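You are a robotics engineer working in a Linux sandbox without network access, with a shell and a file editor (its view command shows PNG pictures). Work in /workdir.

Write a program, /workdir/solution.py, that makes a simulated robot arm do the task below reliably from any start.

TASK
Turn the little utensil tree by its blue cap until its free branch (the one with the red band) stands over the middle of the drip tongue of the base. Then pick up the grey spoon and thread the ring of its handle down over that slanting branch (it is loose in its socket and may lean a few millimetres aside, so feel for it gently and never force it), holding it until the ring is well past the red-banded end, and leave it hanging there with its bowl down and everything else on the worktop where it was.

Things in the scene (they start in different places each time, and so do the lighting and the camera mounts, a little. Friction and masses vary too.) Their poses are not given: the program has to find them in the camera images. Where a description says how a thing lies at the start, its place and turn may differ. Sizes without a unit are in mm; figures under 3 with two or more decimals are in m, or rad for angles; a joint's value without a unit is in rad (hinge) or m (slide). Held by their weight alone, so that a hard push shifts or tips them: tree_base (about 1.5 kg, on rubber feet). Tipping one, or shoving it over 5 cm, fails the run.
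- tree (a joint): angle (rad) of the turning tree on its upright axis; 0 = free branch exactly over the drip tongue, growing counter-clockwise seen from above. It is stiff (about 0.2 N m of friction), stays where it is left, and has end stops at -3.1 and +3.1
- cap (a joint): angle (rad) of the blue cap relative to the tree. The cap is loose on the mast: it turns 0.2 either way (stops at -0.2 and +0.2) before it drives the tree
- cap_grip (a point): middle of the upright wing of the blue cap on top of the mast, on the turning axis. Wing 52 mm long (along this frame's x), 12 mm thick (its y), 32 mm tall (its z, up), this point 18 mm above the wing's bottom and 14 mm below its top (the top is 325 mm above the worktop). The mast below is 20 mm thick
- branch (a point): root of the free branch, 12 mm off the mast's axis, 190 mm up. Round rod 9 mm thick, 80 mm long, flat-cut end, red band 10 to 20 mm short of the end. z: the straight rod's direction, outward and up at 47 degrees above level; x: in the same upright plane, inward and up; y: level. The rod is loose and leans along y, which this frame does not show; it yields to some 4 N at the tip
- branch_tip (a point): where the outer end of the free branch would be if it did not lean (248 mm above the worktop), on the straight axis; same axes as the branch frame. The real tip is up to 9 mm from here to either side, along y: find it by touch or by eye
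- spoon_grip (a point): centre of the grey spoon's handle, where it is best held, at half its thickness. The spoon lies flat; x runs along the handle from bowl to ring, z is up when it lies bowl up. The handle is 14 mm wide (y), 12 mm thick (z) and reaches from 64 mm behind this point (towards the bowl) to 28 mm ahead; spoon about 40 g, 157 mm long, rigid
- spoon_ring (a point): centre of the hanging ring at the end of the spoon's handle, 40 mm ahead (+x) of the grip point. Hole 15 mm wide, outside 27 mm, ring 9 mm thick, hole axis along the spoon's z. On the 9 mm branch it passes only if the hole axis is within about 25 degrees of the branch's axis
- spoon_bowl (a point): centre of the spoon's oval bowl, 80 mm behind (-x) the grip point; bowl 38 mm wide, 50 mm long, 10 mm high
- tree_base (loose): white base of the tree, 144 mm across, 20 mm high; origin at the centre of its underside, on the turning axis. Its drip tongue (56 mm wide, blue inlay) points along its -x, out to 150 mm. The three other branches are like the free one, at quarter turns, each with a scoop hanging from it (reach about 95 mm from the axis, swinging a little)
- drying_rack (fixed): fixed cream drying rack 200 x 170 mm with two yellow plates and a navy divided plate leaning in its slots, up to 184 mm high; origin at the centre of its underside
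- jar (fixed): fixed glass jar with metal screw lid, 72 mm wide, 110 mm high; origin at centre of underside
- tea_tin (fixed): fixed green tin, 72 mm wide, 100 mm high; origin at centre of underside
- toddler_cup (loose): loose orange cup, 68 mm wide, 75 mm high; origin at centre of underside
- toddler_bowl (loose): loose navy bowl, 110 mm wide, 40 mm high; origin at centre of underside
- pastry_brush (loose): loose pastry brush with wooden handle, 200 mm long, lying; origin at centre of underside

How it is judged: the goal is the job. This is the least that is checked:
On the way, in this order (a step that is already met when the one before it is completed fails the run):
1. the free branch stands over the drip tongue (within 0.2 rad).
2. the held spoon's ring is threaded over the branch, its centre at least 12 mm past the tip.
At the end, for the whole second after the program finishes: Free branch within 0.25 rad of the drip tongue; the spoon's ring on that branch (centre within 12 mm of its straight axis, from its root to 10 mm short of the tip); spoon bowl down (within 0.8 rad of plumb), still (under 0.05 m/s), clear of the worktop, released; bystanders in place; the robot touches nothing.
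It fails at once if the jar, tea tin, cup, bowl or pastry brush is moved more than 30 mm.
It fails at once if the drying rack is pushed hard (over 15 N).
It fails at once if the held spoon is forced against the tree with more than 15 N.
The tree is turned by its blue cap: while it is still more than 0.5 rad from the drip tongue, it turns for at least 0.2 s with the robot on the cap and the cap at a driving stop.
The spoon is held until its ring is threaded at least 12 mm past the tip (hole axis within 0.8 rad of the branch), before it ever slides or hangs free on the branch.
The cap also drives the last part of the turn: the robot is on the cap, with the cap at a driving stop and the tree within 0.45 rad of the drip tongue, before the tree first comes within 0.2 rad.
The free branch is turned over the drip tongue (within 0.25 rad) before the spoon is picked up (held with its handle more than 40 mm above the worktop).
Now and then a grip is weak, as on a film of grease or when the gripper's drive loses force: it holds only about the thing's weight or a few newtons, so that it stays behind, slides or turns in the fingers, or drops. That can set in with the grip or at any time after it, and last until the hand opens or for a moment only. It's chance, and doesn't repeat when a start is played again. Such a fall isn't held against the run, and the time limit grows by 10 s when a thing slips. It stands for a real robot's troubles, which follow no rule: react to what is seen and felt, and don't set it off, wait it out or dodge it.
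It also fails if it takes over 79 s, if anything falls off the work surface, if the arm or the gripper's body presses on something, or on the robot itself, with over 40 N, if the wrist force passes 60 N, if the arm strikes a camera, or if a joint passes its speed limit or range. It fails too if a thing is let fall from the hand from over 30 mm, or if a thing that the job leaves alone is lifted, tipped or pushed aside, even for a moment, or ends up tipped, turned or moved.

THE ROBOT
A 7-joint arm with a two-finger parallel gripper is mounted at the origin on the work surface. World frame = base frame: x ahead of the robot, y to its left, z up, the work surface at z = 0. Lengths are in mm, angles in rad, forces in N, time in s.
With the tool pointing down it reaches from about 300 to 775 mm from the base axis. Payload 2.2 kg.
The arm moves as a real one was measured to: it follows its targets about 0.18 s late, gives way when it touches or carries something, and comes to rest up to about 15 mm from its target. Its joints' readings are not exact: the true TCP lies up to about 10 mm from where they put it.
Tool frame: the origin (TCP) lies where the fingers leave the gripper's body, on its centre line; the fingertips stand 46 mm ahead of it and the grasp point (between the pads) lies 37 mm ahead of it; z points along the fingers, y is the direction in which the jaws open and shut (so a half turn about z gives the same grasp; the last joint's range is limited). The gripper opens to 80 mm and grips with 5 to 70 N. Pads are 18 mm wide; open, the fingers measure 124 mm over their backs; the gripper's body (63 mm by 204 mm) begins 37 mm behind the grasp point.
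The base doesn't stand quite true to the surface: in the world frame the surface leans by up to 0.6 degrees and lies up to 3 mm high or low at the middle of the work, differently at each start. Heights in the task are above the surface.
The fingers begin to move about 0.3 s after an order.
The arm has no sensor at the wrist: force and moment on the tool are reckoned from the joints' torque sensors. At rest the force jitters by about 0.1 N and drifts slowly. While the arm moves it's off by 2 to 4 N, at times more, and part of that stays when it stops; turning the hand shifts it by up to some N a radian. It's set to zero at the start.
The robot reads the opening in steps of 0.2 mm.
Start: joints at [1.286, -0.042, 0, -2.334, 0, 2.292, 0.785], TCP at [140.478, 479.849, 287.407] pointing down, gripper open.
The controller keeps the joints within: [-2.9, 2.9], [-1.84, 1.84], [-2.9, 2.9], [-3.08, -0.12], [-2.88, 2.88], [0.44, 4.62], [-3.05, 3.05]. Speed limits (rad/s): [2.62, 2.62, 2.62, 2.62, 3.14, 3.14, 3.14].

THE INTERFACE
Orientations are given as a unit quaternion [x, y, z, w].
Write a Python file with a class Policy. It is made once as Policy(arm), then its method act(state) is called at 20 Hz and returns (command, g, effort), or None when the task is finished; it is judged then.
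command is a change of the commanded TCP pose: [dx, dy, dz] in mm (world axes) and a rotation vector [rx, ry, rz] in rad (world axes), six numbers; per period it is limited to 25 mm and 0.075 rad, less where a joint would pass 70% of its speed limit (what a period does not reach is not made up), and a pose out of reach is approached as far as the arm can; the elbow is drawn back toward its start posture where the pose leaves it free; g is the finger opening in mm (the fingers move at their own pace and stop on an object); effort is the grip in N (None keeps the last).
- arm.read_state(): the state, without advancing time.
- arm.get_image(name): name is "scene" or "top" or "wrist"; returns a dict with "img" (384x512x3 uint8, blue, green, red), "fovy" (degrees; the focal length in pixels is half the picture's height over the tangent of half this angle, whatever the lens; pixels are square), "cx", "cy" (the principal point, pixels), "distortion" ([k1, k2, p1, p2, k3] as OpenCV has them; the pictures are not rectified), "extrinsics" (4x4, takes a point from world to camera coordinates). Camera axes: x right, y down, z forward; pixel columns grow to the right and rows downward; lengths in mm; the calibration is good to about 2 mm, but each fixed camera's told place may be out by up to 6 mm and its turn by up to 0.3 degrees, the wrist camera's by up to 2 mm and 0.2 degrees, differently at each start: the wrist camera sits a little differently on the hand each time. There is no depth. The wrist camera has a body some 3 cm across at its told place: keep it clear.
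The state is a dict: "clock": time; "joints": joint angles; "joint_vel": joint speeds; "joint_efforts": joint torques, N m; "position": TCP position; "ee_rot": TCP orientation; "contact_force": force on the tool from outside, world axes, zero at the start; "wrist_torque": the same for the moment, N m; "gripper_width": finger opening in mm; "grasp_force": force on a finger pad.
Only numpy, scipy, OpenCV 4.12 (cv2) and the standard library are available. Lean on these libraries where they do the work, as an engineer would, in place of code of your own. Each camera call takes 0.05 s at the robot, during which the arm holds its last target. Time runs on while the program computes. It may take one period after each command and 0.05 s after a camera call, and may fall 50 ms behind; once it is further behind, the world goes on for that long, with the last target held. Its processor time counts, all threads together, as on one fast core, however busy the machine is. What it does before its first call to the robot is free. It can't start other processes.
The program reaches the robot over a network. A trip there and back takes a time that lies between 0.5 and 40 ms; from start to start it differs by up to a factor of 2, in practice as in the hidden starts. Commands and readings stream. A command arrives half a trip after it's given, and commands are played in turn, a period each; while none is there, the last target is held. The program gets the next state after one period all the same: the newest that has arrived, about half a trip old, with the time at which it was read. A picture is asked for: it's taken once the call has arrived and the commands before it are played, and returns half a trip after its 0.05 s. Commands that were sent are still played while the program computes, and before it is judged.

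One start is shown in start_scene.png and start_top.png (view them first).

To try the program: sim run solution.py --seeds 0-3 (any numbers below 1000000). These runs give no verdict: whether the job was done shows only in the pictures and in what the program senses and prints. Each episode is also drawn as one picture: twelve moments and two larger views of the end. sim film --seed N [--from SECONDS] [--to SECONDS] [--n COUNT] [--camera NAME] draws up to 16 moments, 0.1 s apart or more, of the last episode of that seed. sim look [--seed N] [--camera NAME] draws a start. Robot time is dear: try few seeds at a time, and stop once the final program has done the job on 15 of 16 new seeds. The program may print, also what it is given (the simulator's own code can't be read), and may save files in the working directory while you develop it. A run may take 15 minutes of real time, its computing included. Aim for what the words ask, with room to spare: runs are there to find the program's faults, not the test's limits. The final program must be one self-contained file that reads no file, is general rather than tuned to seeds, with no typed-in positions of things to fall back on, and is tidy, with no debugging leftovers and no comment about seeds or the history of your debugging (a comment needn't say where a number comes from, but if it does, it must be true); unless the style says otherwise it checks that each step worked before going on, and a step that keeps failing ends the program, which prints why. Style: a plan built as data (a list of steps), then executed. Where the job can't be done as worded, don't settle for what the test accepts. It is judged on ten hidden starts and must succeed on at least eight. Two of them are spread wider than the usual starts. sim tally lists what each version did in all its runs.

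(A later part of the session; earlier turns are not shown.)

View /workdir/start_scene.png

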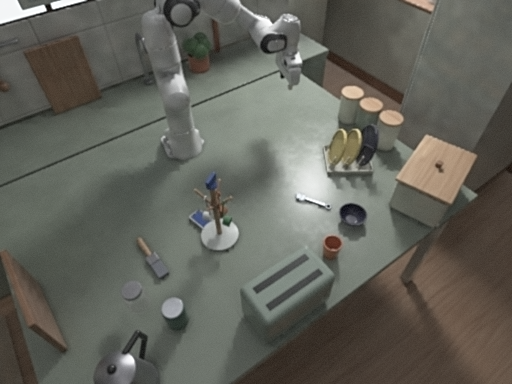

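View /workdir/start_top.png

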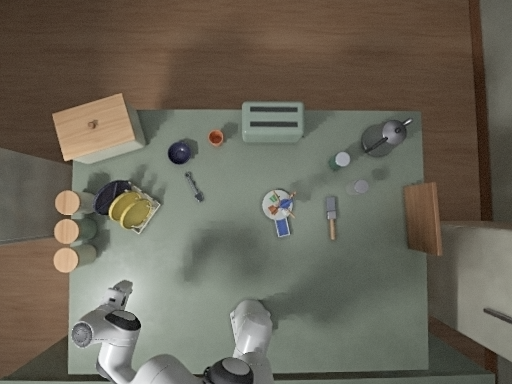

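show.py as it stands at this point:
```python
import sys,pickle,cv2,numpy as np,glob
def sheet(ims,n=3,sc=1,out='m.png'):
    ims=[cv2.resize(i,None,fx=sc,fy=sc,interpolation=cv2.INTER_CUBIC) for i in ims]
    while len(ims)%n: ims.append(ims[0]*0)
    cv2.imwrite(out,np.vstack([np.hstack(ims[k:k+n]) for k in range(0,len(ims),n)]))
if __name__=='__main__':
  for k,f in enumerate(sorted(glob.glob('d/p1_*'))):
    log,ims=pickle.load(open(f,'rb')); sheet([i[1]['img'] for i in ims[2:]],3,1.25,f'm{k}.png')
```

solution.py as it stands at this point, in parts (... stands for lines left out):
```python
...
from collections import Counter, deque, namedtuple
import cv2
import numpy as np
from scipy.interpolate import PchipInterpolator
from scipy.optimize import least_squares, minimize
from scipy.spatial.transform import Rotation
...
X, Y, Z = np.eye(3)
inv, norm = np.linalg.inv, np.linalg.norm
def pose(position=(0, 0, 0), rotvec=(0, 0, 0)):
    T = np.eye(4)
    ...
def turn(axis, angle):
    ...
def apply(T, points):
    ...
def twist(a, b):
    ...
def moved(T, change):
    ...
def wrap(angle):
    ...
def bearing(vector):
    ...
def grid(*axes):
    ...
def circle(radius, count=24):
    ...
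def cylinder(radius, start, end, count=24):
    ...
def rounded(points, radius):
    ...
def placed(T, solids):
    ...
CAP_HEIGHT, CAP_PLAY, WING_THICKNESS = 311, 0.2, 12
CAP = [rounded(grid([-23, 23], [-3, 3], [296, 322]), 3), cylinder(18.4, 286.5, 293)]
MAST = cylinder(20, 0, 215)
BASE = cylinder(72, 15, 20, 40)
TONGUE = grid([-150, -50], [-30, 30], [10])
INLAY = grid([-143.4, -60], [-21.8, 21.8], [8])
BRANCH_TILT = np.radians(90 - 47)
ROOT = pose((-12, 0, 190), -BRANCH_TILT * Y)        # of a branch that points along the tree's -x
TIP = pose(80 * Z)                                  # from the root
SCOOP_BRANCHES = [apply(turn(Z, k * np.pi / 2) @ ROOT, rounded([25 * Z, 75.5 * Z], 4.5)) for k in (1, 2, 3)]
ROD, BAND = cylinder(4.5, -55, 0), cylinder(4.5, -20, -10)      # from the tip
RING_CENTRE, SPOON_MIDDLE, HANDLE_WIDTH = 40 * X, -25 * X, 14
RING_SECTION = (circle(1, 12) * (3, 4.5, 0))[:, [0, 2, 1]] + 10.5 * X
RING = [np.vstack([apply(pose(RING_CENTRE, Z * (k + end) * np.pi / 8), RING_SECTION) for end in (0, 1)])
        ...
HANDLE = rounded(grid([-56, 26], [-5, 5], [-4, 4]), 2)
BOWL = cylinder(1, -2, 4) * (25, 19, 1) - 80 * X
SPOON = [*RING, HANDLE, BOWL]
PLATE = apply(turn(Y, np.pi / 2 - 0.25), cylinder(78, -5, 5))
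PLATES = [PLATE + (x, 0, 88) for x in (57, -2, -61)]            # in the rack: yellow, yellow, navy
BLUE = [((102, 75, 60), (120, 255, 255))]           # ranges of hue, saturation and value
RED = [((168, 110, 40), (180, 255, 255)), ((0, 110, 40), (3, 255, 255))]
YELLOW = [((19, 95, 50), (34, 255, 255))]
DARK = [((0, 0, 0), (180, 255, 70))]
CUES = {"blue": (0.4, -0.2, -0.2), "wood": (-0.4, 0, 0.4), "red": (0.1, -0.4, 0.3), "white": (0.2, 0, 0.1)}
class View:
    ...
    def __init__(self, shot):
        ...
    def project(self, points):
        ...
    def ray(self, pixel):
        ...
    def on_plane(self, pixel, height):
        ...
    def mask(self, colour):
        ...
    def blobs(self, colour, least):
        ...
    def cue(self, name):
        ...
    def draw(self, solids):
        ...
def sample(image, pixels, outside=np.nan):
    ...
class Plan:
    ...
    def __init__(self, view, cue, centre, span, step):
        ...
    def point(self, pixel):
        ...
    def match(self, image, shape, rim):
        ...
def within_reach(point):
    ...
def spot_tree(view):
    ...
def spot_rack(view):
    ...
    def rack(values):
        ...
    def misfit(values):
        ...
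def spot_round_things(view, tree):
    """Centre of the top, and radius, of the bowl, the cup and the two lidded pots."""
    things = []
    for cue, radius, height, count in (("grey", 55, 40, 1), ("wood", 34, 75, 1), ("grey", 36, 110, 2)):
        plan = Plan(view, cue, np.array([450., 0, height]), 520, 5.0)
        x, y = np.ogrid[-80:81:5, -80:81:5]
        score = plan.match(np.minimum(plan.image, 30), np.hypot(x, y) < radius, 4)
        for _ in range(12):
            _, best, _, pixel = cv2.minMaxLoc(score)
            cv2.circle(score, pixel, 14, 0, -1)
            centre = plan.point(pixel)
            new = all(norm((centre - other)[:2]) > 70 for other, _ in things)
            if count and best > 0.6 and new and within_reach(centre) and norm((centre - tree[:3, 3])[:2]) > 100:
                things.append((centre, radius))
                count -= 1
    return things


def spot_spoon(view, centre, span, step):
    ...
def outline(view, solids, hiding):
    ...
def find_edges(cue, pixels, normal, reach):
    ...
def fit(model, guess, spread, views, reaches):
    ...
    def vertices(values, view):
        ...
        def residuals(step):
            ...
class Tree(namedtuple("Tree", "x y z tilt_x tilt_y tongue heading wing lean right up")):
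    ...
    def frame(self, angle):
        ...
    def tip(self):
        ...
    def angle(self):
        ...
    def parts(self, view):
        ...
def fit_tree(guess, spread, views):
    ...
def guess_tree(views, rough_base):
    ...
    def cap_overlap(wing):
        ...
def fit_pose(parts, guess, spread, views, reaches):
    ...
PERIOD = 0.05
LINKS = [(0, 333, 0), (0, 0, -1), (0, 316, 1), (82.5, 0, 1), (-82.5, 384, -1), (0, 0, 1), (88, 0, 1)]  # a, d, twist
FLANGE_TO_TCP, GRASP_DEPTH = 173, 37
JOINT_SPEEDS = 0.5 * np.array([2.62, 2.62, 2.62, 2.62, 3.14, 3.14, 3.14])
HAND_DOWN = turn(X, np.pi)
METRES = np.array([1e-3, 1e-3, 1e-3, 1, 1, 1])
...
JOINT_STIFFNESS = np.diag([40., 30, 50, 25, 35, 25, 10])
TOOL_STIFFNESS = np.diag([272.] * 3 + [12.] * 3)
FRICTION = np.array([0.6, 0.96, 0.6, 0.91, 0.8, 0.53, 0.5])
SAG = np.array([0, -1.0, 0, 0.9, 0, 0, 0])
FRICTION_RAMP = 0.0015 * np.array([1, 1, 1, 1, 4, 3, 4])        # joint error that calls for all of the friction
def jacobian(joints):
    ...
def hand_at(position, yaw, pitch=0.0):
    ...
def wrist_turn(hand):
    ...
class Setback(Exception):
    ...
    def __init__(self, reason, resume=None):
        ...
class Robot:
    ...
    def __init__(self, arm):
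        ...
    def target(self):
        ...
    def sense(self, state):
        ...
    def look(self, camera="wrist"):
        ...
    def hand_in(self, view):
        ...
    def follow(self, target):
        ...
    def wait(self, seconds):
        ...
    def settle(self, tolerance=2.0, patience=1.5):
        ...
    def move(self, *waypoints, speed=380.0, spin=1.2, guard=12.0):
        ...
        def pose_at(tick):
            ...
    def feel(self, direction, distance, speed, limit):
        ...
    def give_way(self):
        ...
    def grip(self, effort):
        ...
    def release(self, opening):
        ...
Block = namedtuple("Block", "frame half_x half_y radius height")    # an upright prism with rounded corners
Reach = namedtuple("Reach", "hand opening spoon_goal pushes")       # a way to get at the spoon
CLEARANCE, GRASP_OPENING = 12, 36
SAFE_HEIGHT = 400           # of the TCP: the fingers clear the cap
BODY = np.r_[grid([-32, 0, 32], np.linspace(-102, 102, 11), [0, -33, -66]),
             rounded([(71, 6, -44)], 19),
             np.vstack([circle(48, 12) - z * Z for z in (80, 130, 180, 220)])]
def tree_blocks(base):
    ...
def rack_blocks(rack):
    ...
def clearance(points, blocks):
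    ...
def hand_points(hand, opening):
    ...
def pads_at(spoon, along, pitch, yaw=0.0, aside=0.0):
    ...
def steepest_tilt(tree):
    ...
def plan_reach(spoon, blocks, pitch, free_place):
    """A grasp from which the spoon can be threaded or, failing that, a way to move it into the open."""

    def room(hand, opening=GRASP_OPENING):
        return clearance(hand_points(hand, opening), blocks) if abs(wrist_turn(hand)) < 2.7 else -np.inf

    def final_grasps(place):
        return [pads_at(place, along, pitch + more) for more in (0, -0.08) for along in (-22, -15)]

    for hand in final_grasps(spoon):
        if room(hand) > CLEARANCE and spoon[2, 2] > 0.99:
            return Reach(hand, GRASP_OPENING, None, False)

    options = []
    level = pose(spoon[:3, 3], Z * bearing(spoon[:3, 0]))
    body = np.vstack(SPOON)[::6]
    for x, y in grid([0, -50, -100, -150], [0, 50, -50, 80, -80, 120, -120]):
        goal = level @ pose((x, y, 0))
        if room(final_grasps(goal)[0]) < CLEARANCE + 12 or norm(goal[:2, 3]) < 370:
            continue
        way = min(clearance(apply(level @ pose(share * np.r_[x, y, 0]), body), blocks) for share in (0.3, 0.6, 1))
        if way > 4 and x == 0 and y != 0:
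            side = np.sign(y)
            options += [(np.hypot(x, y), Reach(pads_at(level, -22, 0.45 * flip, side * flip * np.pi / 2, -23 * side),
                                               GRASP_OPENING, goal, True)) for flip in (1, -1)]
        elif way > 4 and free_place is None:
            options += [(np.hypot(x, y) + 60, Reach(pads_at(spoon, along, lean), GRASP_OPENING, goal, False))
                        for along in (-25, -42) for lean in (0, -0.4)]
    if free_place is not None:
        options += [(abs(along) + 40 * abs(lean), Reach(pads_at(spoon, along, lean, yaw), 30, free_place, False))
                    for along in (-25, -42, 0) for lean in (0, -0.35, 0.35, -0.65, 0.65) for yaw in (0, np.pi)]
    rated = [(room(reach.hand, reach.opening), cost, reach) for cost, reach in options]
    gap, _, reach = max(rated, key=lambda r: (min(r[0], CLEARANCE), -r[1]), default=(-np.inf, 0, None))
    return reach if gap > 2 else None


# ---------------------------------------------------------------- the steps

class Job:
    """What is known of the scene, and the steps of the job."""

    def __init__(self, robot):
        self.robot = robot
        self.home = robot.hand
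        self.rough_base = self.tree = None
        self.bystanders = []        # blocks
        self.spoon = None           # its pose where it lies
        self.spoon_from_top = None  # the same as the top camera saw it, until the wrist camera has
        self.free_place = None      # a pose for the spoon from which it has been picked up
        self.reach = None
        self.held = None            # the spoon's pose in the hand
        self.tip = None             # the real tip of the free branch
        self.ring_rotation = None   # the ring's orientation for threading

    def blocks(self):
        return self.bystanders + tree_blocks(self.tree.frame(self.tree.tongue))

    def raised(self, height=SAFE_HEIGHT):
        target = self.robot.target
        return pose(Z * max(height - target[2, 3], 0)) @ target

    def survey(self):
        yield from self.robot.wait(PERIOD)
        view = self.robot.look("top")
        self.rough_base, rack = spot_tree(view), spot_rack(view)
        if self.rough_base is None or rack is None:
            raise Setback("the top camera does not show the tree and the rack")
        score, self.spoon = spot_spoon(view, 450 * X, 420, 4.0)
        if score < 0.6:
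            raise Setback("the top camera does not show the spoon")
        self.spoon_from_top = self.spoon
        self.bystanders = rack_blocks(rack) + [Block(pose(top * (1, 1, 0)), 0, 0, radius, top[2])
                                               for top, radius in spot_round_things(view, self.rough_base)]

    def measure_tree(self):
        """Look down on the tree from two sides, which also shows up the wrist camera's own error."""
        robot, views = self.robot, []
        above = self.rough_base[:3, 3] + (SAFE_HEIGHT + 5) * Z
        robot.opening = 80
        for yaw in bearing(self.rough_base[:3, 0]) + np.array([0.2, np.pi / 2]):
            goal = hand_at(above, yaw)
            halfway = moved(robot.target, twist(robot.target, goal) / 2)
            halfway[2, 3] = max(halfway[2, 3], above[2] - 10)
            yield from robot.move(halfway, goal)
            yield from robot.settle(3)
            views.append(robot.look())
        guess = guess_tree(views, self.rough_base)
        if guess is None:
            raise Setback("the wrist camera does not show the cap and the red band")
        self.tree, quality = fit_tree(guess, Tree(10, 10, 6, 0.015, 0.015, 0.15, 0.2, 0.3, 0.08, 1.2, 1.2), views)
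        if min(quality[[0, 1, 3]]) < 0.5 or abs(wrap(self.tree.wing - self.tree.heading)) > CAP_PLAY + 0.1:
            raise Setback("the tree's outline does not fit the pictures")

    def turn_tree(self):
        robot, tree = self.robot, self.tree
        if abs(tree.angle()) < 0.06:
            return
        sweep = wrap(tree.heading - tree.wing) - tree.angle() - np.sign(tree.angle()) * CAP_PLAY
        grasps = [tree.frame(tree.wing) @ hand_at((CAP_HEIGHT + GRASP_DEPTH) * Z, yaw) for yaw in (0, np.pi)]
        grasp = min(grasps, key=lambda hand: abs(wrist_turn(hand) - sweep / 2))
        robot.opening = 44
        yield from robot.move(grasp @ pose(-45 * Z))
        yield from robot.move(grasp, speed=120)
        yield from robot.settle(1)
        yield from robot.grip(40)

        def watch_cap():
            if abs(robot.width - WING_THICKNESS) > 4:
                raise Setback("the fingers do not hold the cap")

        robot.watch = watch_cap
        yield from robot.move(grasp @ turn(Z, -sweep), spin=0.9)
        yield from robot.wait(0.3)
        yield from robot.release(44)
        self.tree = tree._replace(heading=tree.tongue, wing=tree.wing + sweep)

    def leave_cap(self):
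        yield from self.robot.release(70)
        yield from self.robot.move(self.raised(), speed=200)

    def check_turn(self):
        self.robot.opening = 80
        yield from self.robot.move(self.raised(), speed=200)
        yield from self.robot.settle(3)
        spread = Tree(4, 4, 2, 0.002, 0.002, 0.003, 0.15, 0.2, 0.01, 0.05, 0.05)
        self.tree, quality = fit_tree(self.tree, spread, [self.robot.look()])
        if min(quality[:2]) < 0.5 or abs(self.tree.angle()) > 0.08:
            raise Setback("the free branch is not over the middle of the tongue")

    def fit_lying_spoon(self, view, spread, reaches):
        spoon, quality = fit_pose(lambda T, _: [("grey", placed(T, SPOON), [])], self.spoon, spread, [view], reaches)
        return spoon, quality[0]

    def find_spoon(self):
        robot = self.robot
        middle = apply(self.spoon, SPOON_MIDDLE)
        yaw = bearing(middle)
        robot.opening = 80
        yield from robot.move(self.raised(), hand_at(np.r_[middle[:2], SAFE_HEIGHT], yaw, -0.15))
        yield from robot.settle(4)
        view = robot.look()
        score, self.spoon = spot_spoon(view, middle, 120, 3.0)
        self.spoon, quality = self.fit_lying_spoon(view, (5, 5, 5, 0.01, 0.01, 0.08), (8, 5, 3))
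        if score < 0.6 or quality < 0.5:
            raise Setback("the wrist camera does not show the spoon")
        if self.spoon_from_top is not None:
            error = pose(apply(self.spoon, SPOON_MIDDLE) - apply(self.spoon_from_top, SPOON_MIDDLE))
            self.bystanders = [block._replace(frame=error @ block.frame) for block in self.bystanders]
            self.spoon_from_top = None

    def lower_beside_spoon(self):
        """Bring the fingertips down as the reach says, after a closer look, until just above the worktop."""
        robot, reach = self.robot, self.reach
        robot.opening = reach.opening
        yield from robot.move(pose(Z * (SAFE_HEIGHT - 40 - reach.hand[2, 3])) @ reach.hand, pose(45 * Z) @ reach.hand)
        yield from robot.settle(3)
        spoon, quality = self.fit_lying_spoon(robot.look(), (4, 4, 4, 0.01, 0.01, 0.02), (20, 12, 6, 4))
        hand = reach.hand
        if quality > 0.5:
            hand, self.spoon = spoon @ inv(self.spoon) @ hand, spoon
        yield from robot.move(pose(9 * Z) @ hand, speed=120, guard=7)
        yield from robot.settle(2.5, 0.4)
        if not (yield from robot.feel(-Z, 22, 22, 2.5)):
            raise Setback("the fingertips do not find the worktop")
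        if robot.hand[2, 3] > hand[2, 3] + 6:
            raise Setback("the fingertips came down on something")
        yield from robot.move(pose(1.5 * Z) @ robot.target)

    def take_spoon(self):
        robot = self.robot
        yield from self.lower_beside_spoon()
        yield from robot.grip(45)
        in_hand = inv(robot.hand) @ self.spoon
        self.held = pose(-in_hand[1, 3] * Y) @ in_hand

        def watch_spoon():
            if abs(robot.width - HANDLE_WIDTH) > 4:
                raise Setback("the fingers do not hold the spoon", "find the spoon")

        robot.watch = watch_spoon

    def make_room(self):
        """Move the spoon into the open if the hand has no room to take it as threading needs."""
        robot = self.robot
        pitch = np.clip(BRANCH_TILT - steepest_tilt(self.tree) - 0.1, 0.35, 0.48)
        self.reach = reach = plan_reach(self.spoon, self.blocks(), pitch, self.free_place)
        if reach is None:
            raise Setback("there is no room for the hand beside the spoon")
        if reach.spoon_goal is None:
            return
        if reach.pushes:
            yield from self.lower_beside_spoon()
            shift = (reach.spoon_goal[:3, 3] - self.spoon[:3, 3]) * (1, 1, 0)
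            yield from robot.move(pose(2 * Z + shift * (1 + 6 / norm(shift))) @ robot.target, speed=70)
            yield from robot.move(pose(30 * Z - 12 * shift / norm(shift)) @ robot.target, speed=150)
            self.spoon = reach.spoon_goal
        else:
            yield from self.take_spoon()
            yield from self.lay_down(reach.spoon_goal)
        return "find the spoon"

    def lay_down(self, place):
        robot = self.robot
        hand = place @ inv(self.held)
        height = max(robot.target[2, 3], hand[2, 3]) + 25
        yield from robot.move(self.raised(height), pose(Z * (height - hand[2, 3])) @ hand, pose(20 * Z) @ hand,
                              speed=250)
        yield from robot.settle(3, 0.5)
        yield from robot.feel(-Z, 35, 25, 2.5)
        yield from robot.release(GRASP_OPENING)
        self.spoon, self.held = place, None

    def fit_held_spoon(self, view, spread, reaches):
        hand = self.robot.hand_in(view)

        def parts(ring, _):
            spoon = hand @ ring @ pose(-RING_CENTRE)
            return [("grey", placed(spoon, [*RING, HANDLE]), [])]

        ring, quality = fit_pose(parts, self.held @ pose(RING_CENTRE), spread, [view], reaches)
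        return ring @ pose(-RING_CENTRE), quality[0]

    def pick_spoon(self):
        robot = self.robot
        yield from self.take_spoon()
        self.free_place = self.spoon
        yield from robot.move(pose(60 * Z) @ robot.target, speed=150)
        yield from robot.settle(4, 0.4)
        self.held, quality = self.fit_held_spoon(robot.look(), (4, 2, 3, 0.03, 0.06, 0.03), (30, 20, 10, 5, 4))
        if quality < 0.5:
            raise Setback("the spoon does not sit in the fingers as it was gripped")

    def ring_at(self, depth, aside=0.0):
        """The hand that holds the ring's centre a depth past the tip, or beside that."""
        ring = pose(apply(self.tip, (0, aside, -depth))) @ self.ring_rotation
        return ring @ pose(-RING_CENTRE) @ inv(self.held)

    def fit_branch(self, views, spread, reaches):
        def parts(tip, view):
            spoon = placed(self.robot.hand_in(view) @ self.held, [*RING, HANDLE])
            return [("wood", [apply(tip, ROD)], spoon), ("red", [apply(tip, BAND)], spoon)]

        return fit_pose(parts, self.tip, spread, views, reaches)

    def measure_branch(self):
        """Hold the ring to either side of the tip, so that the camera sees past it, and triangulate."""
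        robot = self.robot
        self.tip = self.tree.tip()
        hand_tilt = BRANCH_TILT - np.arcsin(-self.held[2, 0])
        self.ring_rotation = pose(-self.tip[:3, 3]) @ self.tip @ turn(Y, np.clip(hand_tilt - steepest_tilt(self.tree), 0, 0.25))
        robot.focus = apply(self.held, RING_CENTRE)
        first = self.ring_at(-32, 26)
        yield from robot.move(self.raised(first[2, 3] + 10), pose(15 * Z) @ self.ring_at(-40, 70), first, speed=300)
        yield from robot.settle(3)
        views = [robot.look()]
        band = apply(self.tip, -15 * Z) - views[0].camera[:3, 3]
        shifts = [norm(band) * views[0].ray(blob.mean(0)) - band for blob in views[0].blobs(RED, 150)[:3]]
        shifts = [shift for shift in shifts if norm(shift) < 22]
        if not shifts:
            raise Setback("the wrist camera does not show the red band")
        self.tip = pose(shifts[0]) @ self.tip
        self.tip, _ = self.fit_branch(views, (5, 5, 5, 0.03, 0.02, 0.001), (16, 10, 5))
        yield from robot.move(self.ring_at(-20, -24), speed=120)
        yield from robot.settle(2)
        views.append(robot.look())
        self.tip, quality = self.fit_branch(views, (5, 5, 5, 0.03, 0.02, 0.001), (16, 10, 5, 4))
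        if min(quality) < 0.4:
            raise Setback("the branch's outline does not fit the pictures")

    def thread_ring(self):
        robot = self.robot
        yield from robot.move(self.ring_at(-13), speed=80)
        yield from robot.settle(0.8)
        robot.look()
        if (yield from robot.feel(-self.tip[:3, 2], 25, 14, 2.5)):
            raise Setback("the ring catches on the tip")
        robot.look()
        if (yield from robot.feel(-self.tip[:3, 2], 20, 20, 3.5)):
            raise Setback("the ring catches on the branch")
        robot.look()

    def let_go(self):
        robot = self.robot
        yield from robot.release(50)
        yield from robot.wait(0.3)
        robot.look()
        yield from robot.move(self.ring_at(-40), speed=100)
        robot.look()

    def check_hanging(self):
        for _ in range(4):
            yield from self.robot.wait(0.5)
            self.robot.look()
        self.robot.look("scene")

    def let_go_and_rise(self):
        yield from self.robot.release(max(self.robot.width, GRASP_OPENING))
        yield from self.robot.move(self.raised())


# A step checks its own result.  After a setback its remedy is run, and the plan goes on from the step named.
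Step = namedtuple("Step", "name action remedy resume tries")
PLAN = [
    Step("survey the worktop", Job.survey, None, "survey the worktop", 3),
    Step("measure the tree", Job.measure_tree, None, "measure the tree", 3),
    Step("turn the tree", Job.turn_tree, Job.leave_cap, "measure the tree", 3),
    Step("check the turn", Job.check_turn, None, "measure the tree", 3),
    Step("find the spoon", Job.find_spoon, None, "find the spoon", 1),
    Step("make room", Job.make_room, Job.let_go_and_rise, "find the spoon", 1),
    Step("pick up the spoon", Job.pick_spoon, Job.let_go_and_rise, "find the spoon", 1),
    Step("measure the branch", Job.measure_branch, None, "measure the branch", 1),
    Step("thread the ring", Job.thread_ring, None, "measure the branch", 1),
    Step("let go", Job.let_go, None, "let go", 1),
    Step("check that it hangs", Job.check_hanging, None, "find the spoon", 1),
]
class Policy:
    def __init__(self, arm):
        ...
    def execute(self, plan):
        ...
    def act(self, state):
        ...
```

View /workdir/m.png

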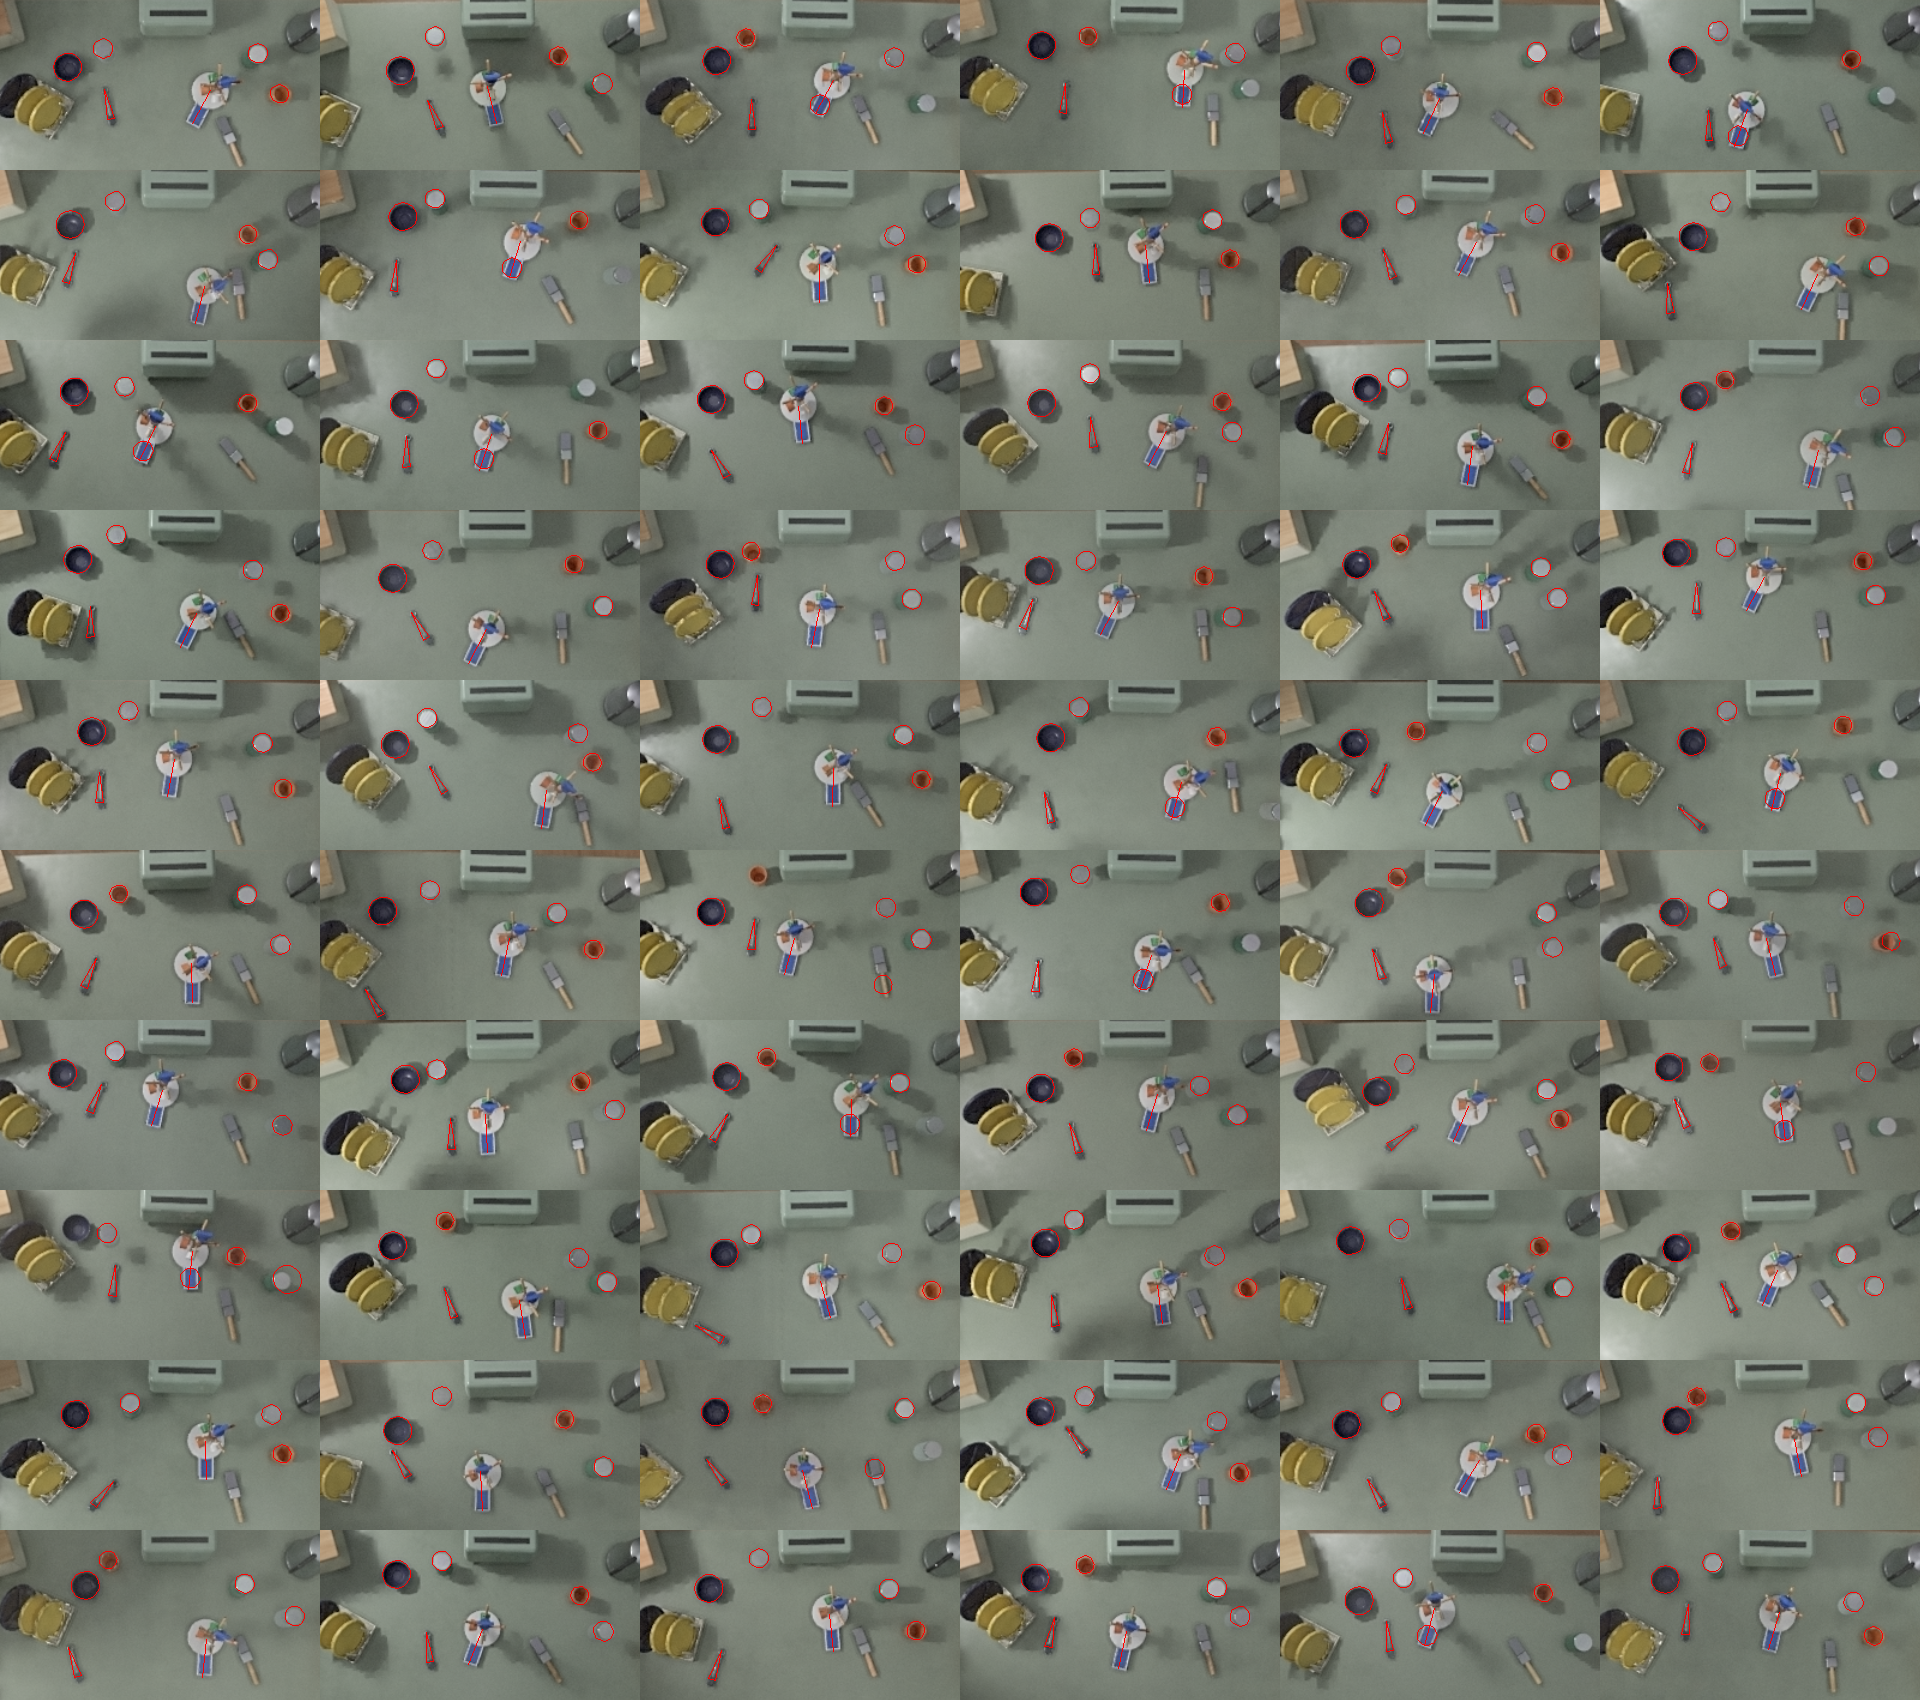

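```bash
cd /workdir; python3 - <<'E'
s=open('solution.py').read()
s=s.replace("norm((centre - tree[:3, 3])[:2]) > 100:","clearance(centre[None] * (1, 1, 0), tree_blocks(tree)) > 25:")
open('solution.py','w').write(s)
E
cat > hook.py <<'E'

# ---- development hooks
import pickle,time,os
np.set_printoptions(precision=2,suppress=True,linewidth=170)
REC={'log':[],'views':[],'fits':[]}; CUR=['']
_look=Robot.look
def look(self,camera='wrist'):
    shot=self.arm.get_image(camera); v=View(shot); v.n=len(REC['views']); j=POL[0].job
    REC['views'].append(dict(shot=shot,cam=camera,t=self.state['clock'],step=CUR[0],mount=self.mount,held=j.held,tip=j.tip,spoon=j.spoon,tree=j.tree and tuple(j.tree))); return v
Robot.look=look
_fit=fit
def fit(model,guess,spread,views,reaches):
    t=time.process_time(); v,q=_fit(model,guess,spread,views,reaches)
    print('    fit',CUR[0],[x.n for x in views],v,q,'%.2fs'%(time.process_time()-t))
    for x in views: REC['fits'].append((x.n,[s for _,ss,_ in model(v,x) for s in ss]))
    return v,q
def traced(step):
    def action(job):
        CUR[0]=step.name; r=job.robot; print('%.1f'%r.state['clock'],step.name,r.state['joints'],'w%.1f f%.0f'%(r.width,r.state['grasp_force']))
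        res=yield from step.action(job)
        if step.name in('check the turn','measure the tree'): print('    angle %.3f cap %.3f'%(job.tree.angle(),wrap(job.tree.wing-job.tree.heading)))
        if step.name=='make room': print('    reach',job.reach.spoon_goal is not None,job.reach.pushes)
        if step.name=='pick up the spoon': print('    ring in hand',apply(job.held,RING_CENTRE),'pitch %.2f'%np.arcsin(-job.held[2,0]))
        return res
    return step._replace(action=action)
PLAN[:]=[traced(s) for s in PLAN]
POL=[]
_P=Policy
class Policy(_P):
    def __init__(s,arm):
        POL.append(s); _P.__init__(s,arm)
    def act(s,st):
        try: r=_P.act(s,st)
        except Exception:
            import traceback; print(traceback.format_exc()); r=None
        REC['log'].append((st,s.robot.target,s.robot.commanded,CUR[0],s.robot.focus))
        if r is None or (st['clock']>78 and len(REC['log'])%40==0):
            b=s.job.rough_base; name='d/run_%s.pkl'%('x' if b is None else '%d_%d'%(b[0,3],b[1,3])); pickle.dump(REC,open(name,'wb')); print(name)
        return r
E
cat > go.sh <<'E'
cat solution.py hook.py $2 > dev.py; sim run dev.py --seeds $1
E
cat > vw.py <<'E'
import sys,pickle; from solution import *; from show import sheet
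R=pickle.load(open(sys.argv[1],'rb')); sel=eval(sys.argv[2]) if len(sys.argv)>2 else range(1,len(R['views'])); out=[]
for n in sel:
    if n>=len(R['views']): continue
    d=R['views'][n]; v=View(d['shot']); im=v.bgr.copy()
    F=[s for k,s in R['fits'] if k==n]
    for s in F[-2:]:
        m=v.draw(s)>127; e=m&~(cv2.erode(np.uint8(m),np.ones((3,3)))>0); e[::2,::2]=0; im[e]=(0,255,255)
    cv2.putText(im,'%d %.1f %s'%(n,d['t'],d['step']),(4,14),0,.5,(255,255,255)); out.append(im)
sheet(out,4 if len(out)>6 else 3 if len(out)>4 else 2,1 if len(out)>6 else 1.3 if len(out)>4 else 1.8)
E
cat > pl.py <<'E'
import sys,pickle; from solution import *
L=pickle.load(open(sys.argv[1],'rb'))['log']; t=np.array([l[0]['clock'] for l in L]); a,b=(float(x) for x in sys.argv[2:4]) if len(sys.argv)>2 else (0,t[-1])
H=[pose(l[0]['position'],Rotation.from_quat(l[0]['ee_rot']).as_rotvec()) for l in L]
E=np.array([np.r_[apply(H[i],L[i][4])-apply(L[max(i-4,0)][1],L[i][4]),twist(L[max(i-4,0)][1],H[i])[3:]] for i in range(len(L))])
rows=[('pos err 1mm',E[:,:3],20),('rot err .01',E[:,3:]*100,20),('force 1N',np.array([l[0]['contact_force'] for l in L]),20),('torque .1',np.array([l[0]['wrist_torque'] for l in L])*10,20),('width/10 force/10 z/50',np.array([[l[0]['gripper_width']/10-4,l[0]['grasp_force']/10-4,l[0]['position'][2]/50-4] for l in L]),20)]
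im=np.full((1300,1900,3),255,np.uint8); x=(t-a)/(b-a)*1900
for k,(n,y,s) in enumerate(rows):
    c=130+260*k
    for g in range(-6,7): cv2.line(im,(0,c+g*s),(1900,c+g*s),(0,0,0) if g==0 else (230,230,230))
    cv2.putText(im,n,(5,c-110),0,.6,(0,0,0))
    for j,col in enumerate([(0,0,255),(0,160,0),(255,0,0)]): cv2.polylines(im,[np.c_[x,c-np.clip(y[:,j]*s,-130,130)].astype(np.int32)],False,col)
for i in range(1,len(L)):
    if L[i][3]!=L[i-1][3]: cv2.line(im,(int(x[i]),0),(int(x[i]),1300),(120,120,120)); cv2.putText(im,'%.0f %s'%(t[i],L[i][3][:12]),(int(x[i]),1290-12*(i%3)),0,.45,(0,0,0))
cv2.imwrite('m1.png',im)
E
sh go.sh 0
```

```text
seed 0: ran (40.08 s, 1.04 s of it while the program computed)
  peaks (forces smoothed over 0.04 s; joint_speed as a share of its limit): {'wrist_N': 7.62, 'joint_speed': 0.46}
  printed:
    0.1 survey the worktop [ 1.29 -0.04  0.   -2.33 -0.    2.29  0.79] w80.6 f0
    0.1 measure the tree [ 1.29 -0.04  0.   -2.33 -0.    2.29  0.79] w80.6 f0
        fit measure the tree [1, 2] [ 591.83 -245.1   315.46   -0.01   -0.     -0.47    1.68    1.83    0.03    0.66   -1.26] [0.94 0.87 0.8  0.91 0.77] 0.05s
        angle 2.152 cap 0.148
    6.3 turn the tree [-0.25  0.27 -0.14 -1.61  0.04  1.87 -0.66] w79.9 f0
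    14.9 check the turn [-0.28  0.29 -0.13 -1.72  0.03  2.01  1.05] w37.3 f0
        fit check the turn [3] [ 592.03 -245.03  315.02   -0.01   -0.01   -0.48   -0.46   -0.66    0.02    0.66   -1.26] [0.88 0.87 0.81 1.   0.81] 0.03s
        angle 0.018 cap -0.205
    16.0 find the spoon [-0.31  0.26 -0.1  -1.64  0.02  1.91  1.05] w79.9 f0
        fit find the spoon [4] [ 1.53 -0.61 -1.7   0.   -0.    0.03] [1.] 0.01s
    18.4 make room [ 0.08 -0.03  0.22 -2.06  0.    2.17  0.78] w79.9 f0
        reach False False
    18.4 pick up the spoon [ 0.08 -0.03  0.22 -2.06  0.    2.17  0.78] w79.9 f0
        fit pick up the spoon [5] [-5.48  3.05  4.27 -0.   -0.02  0.01] [0.86] 0.02s
        fit pick up the spoon [6] [-0.22 -0.8   1.84 -0.02 -0.1  -0.01] [0.61] 0.02s
        ring in hand [59.45  0.74 23.89] pitch 0.44
    24.7 measure the branch [ 0.24  0.58  0.03 -1.89 -0.02  2.13  0.82] w13.5 f45
        fit measure the branch [7] [-2.49 -1.62  3.14 -0.   -0.   -0.  ] [0.89 0.6 ] 0.01s
        fit measure the branch [7, 8] [-0.55 -0.31  1.43  0.01  0.   -0.  ] [0.84 0.51] 0.02s
    28.7 thread the ring [-0.21 -0.1  -0.22 -2.56 -0.01  2.77  0.8 ] w13.5 f45
    34.2 let go [-0.34  0.08 -0.04 -2.46  0.01  2.85  0.84] w13.5 f45
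    36.5 check that it hangs [-0.34 -0.15 -0.03 -2.58 -0.    2.75  0.85] w49.9 f0
    The spoon hangs on the free branch.
    d/run_596_-236.pkl
seed 0 drawn, picture: /workdir/pics/film_6_0.png
1 run
```

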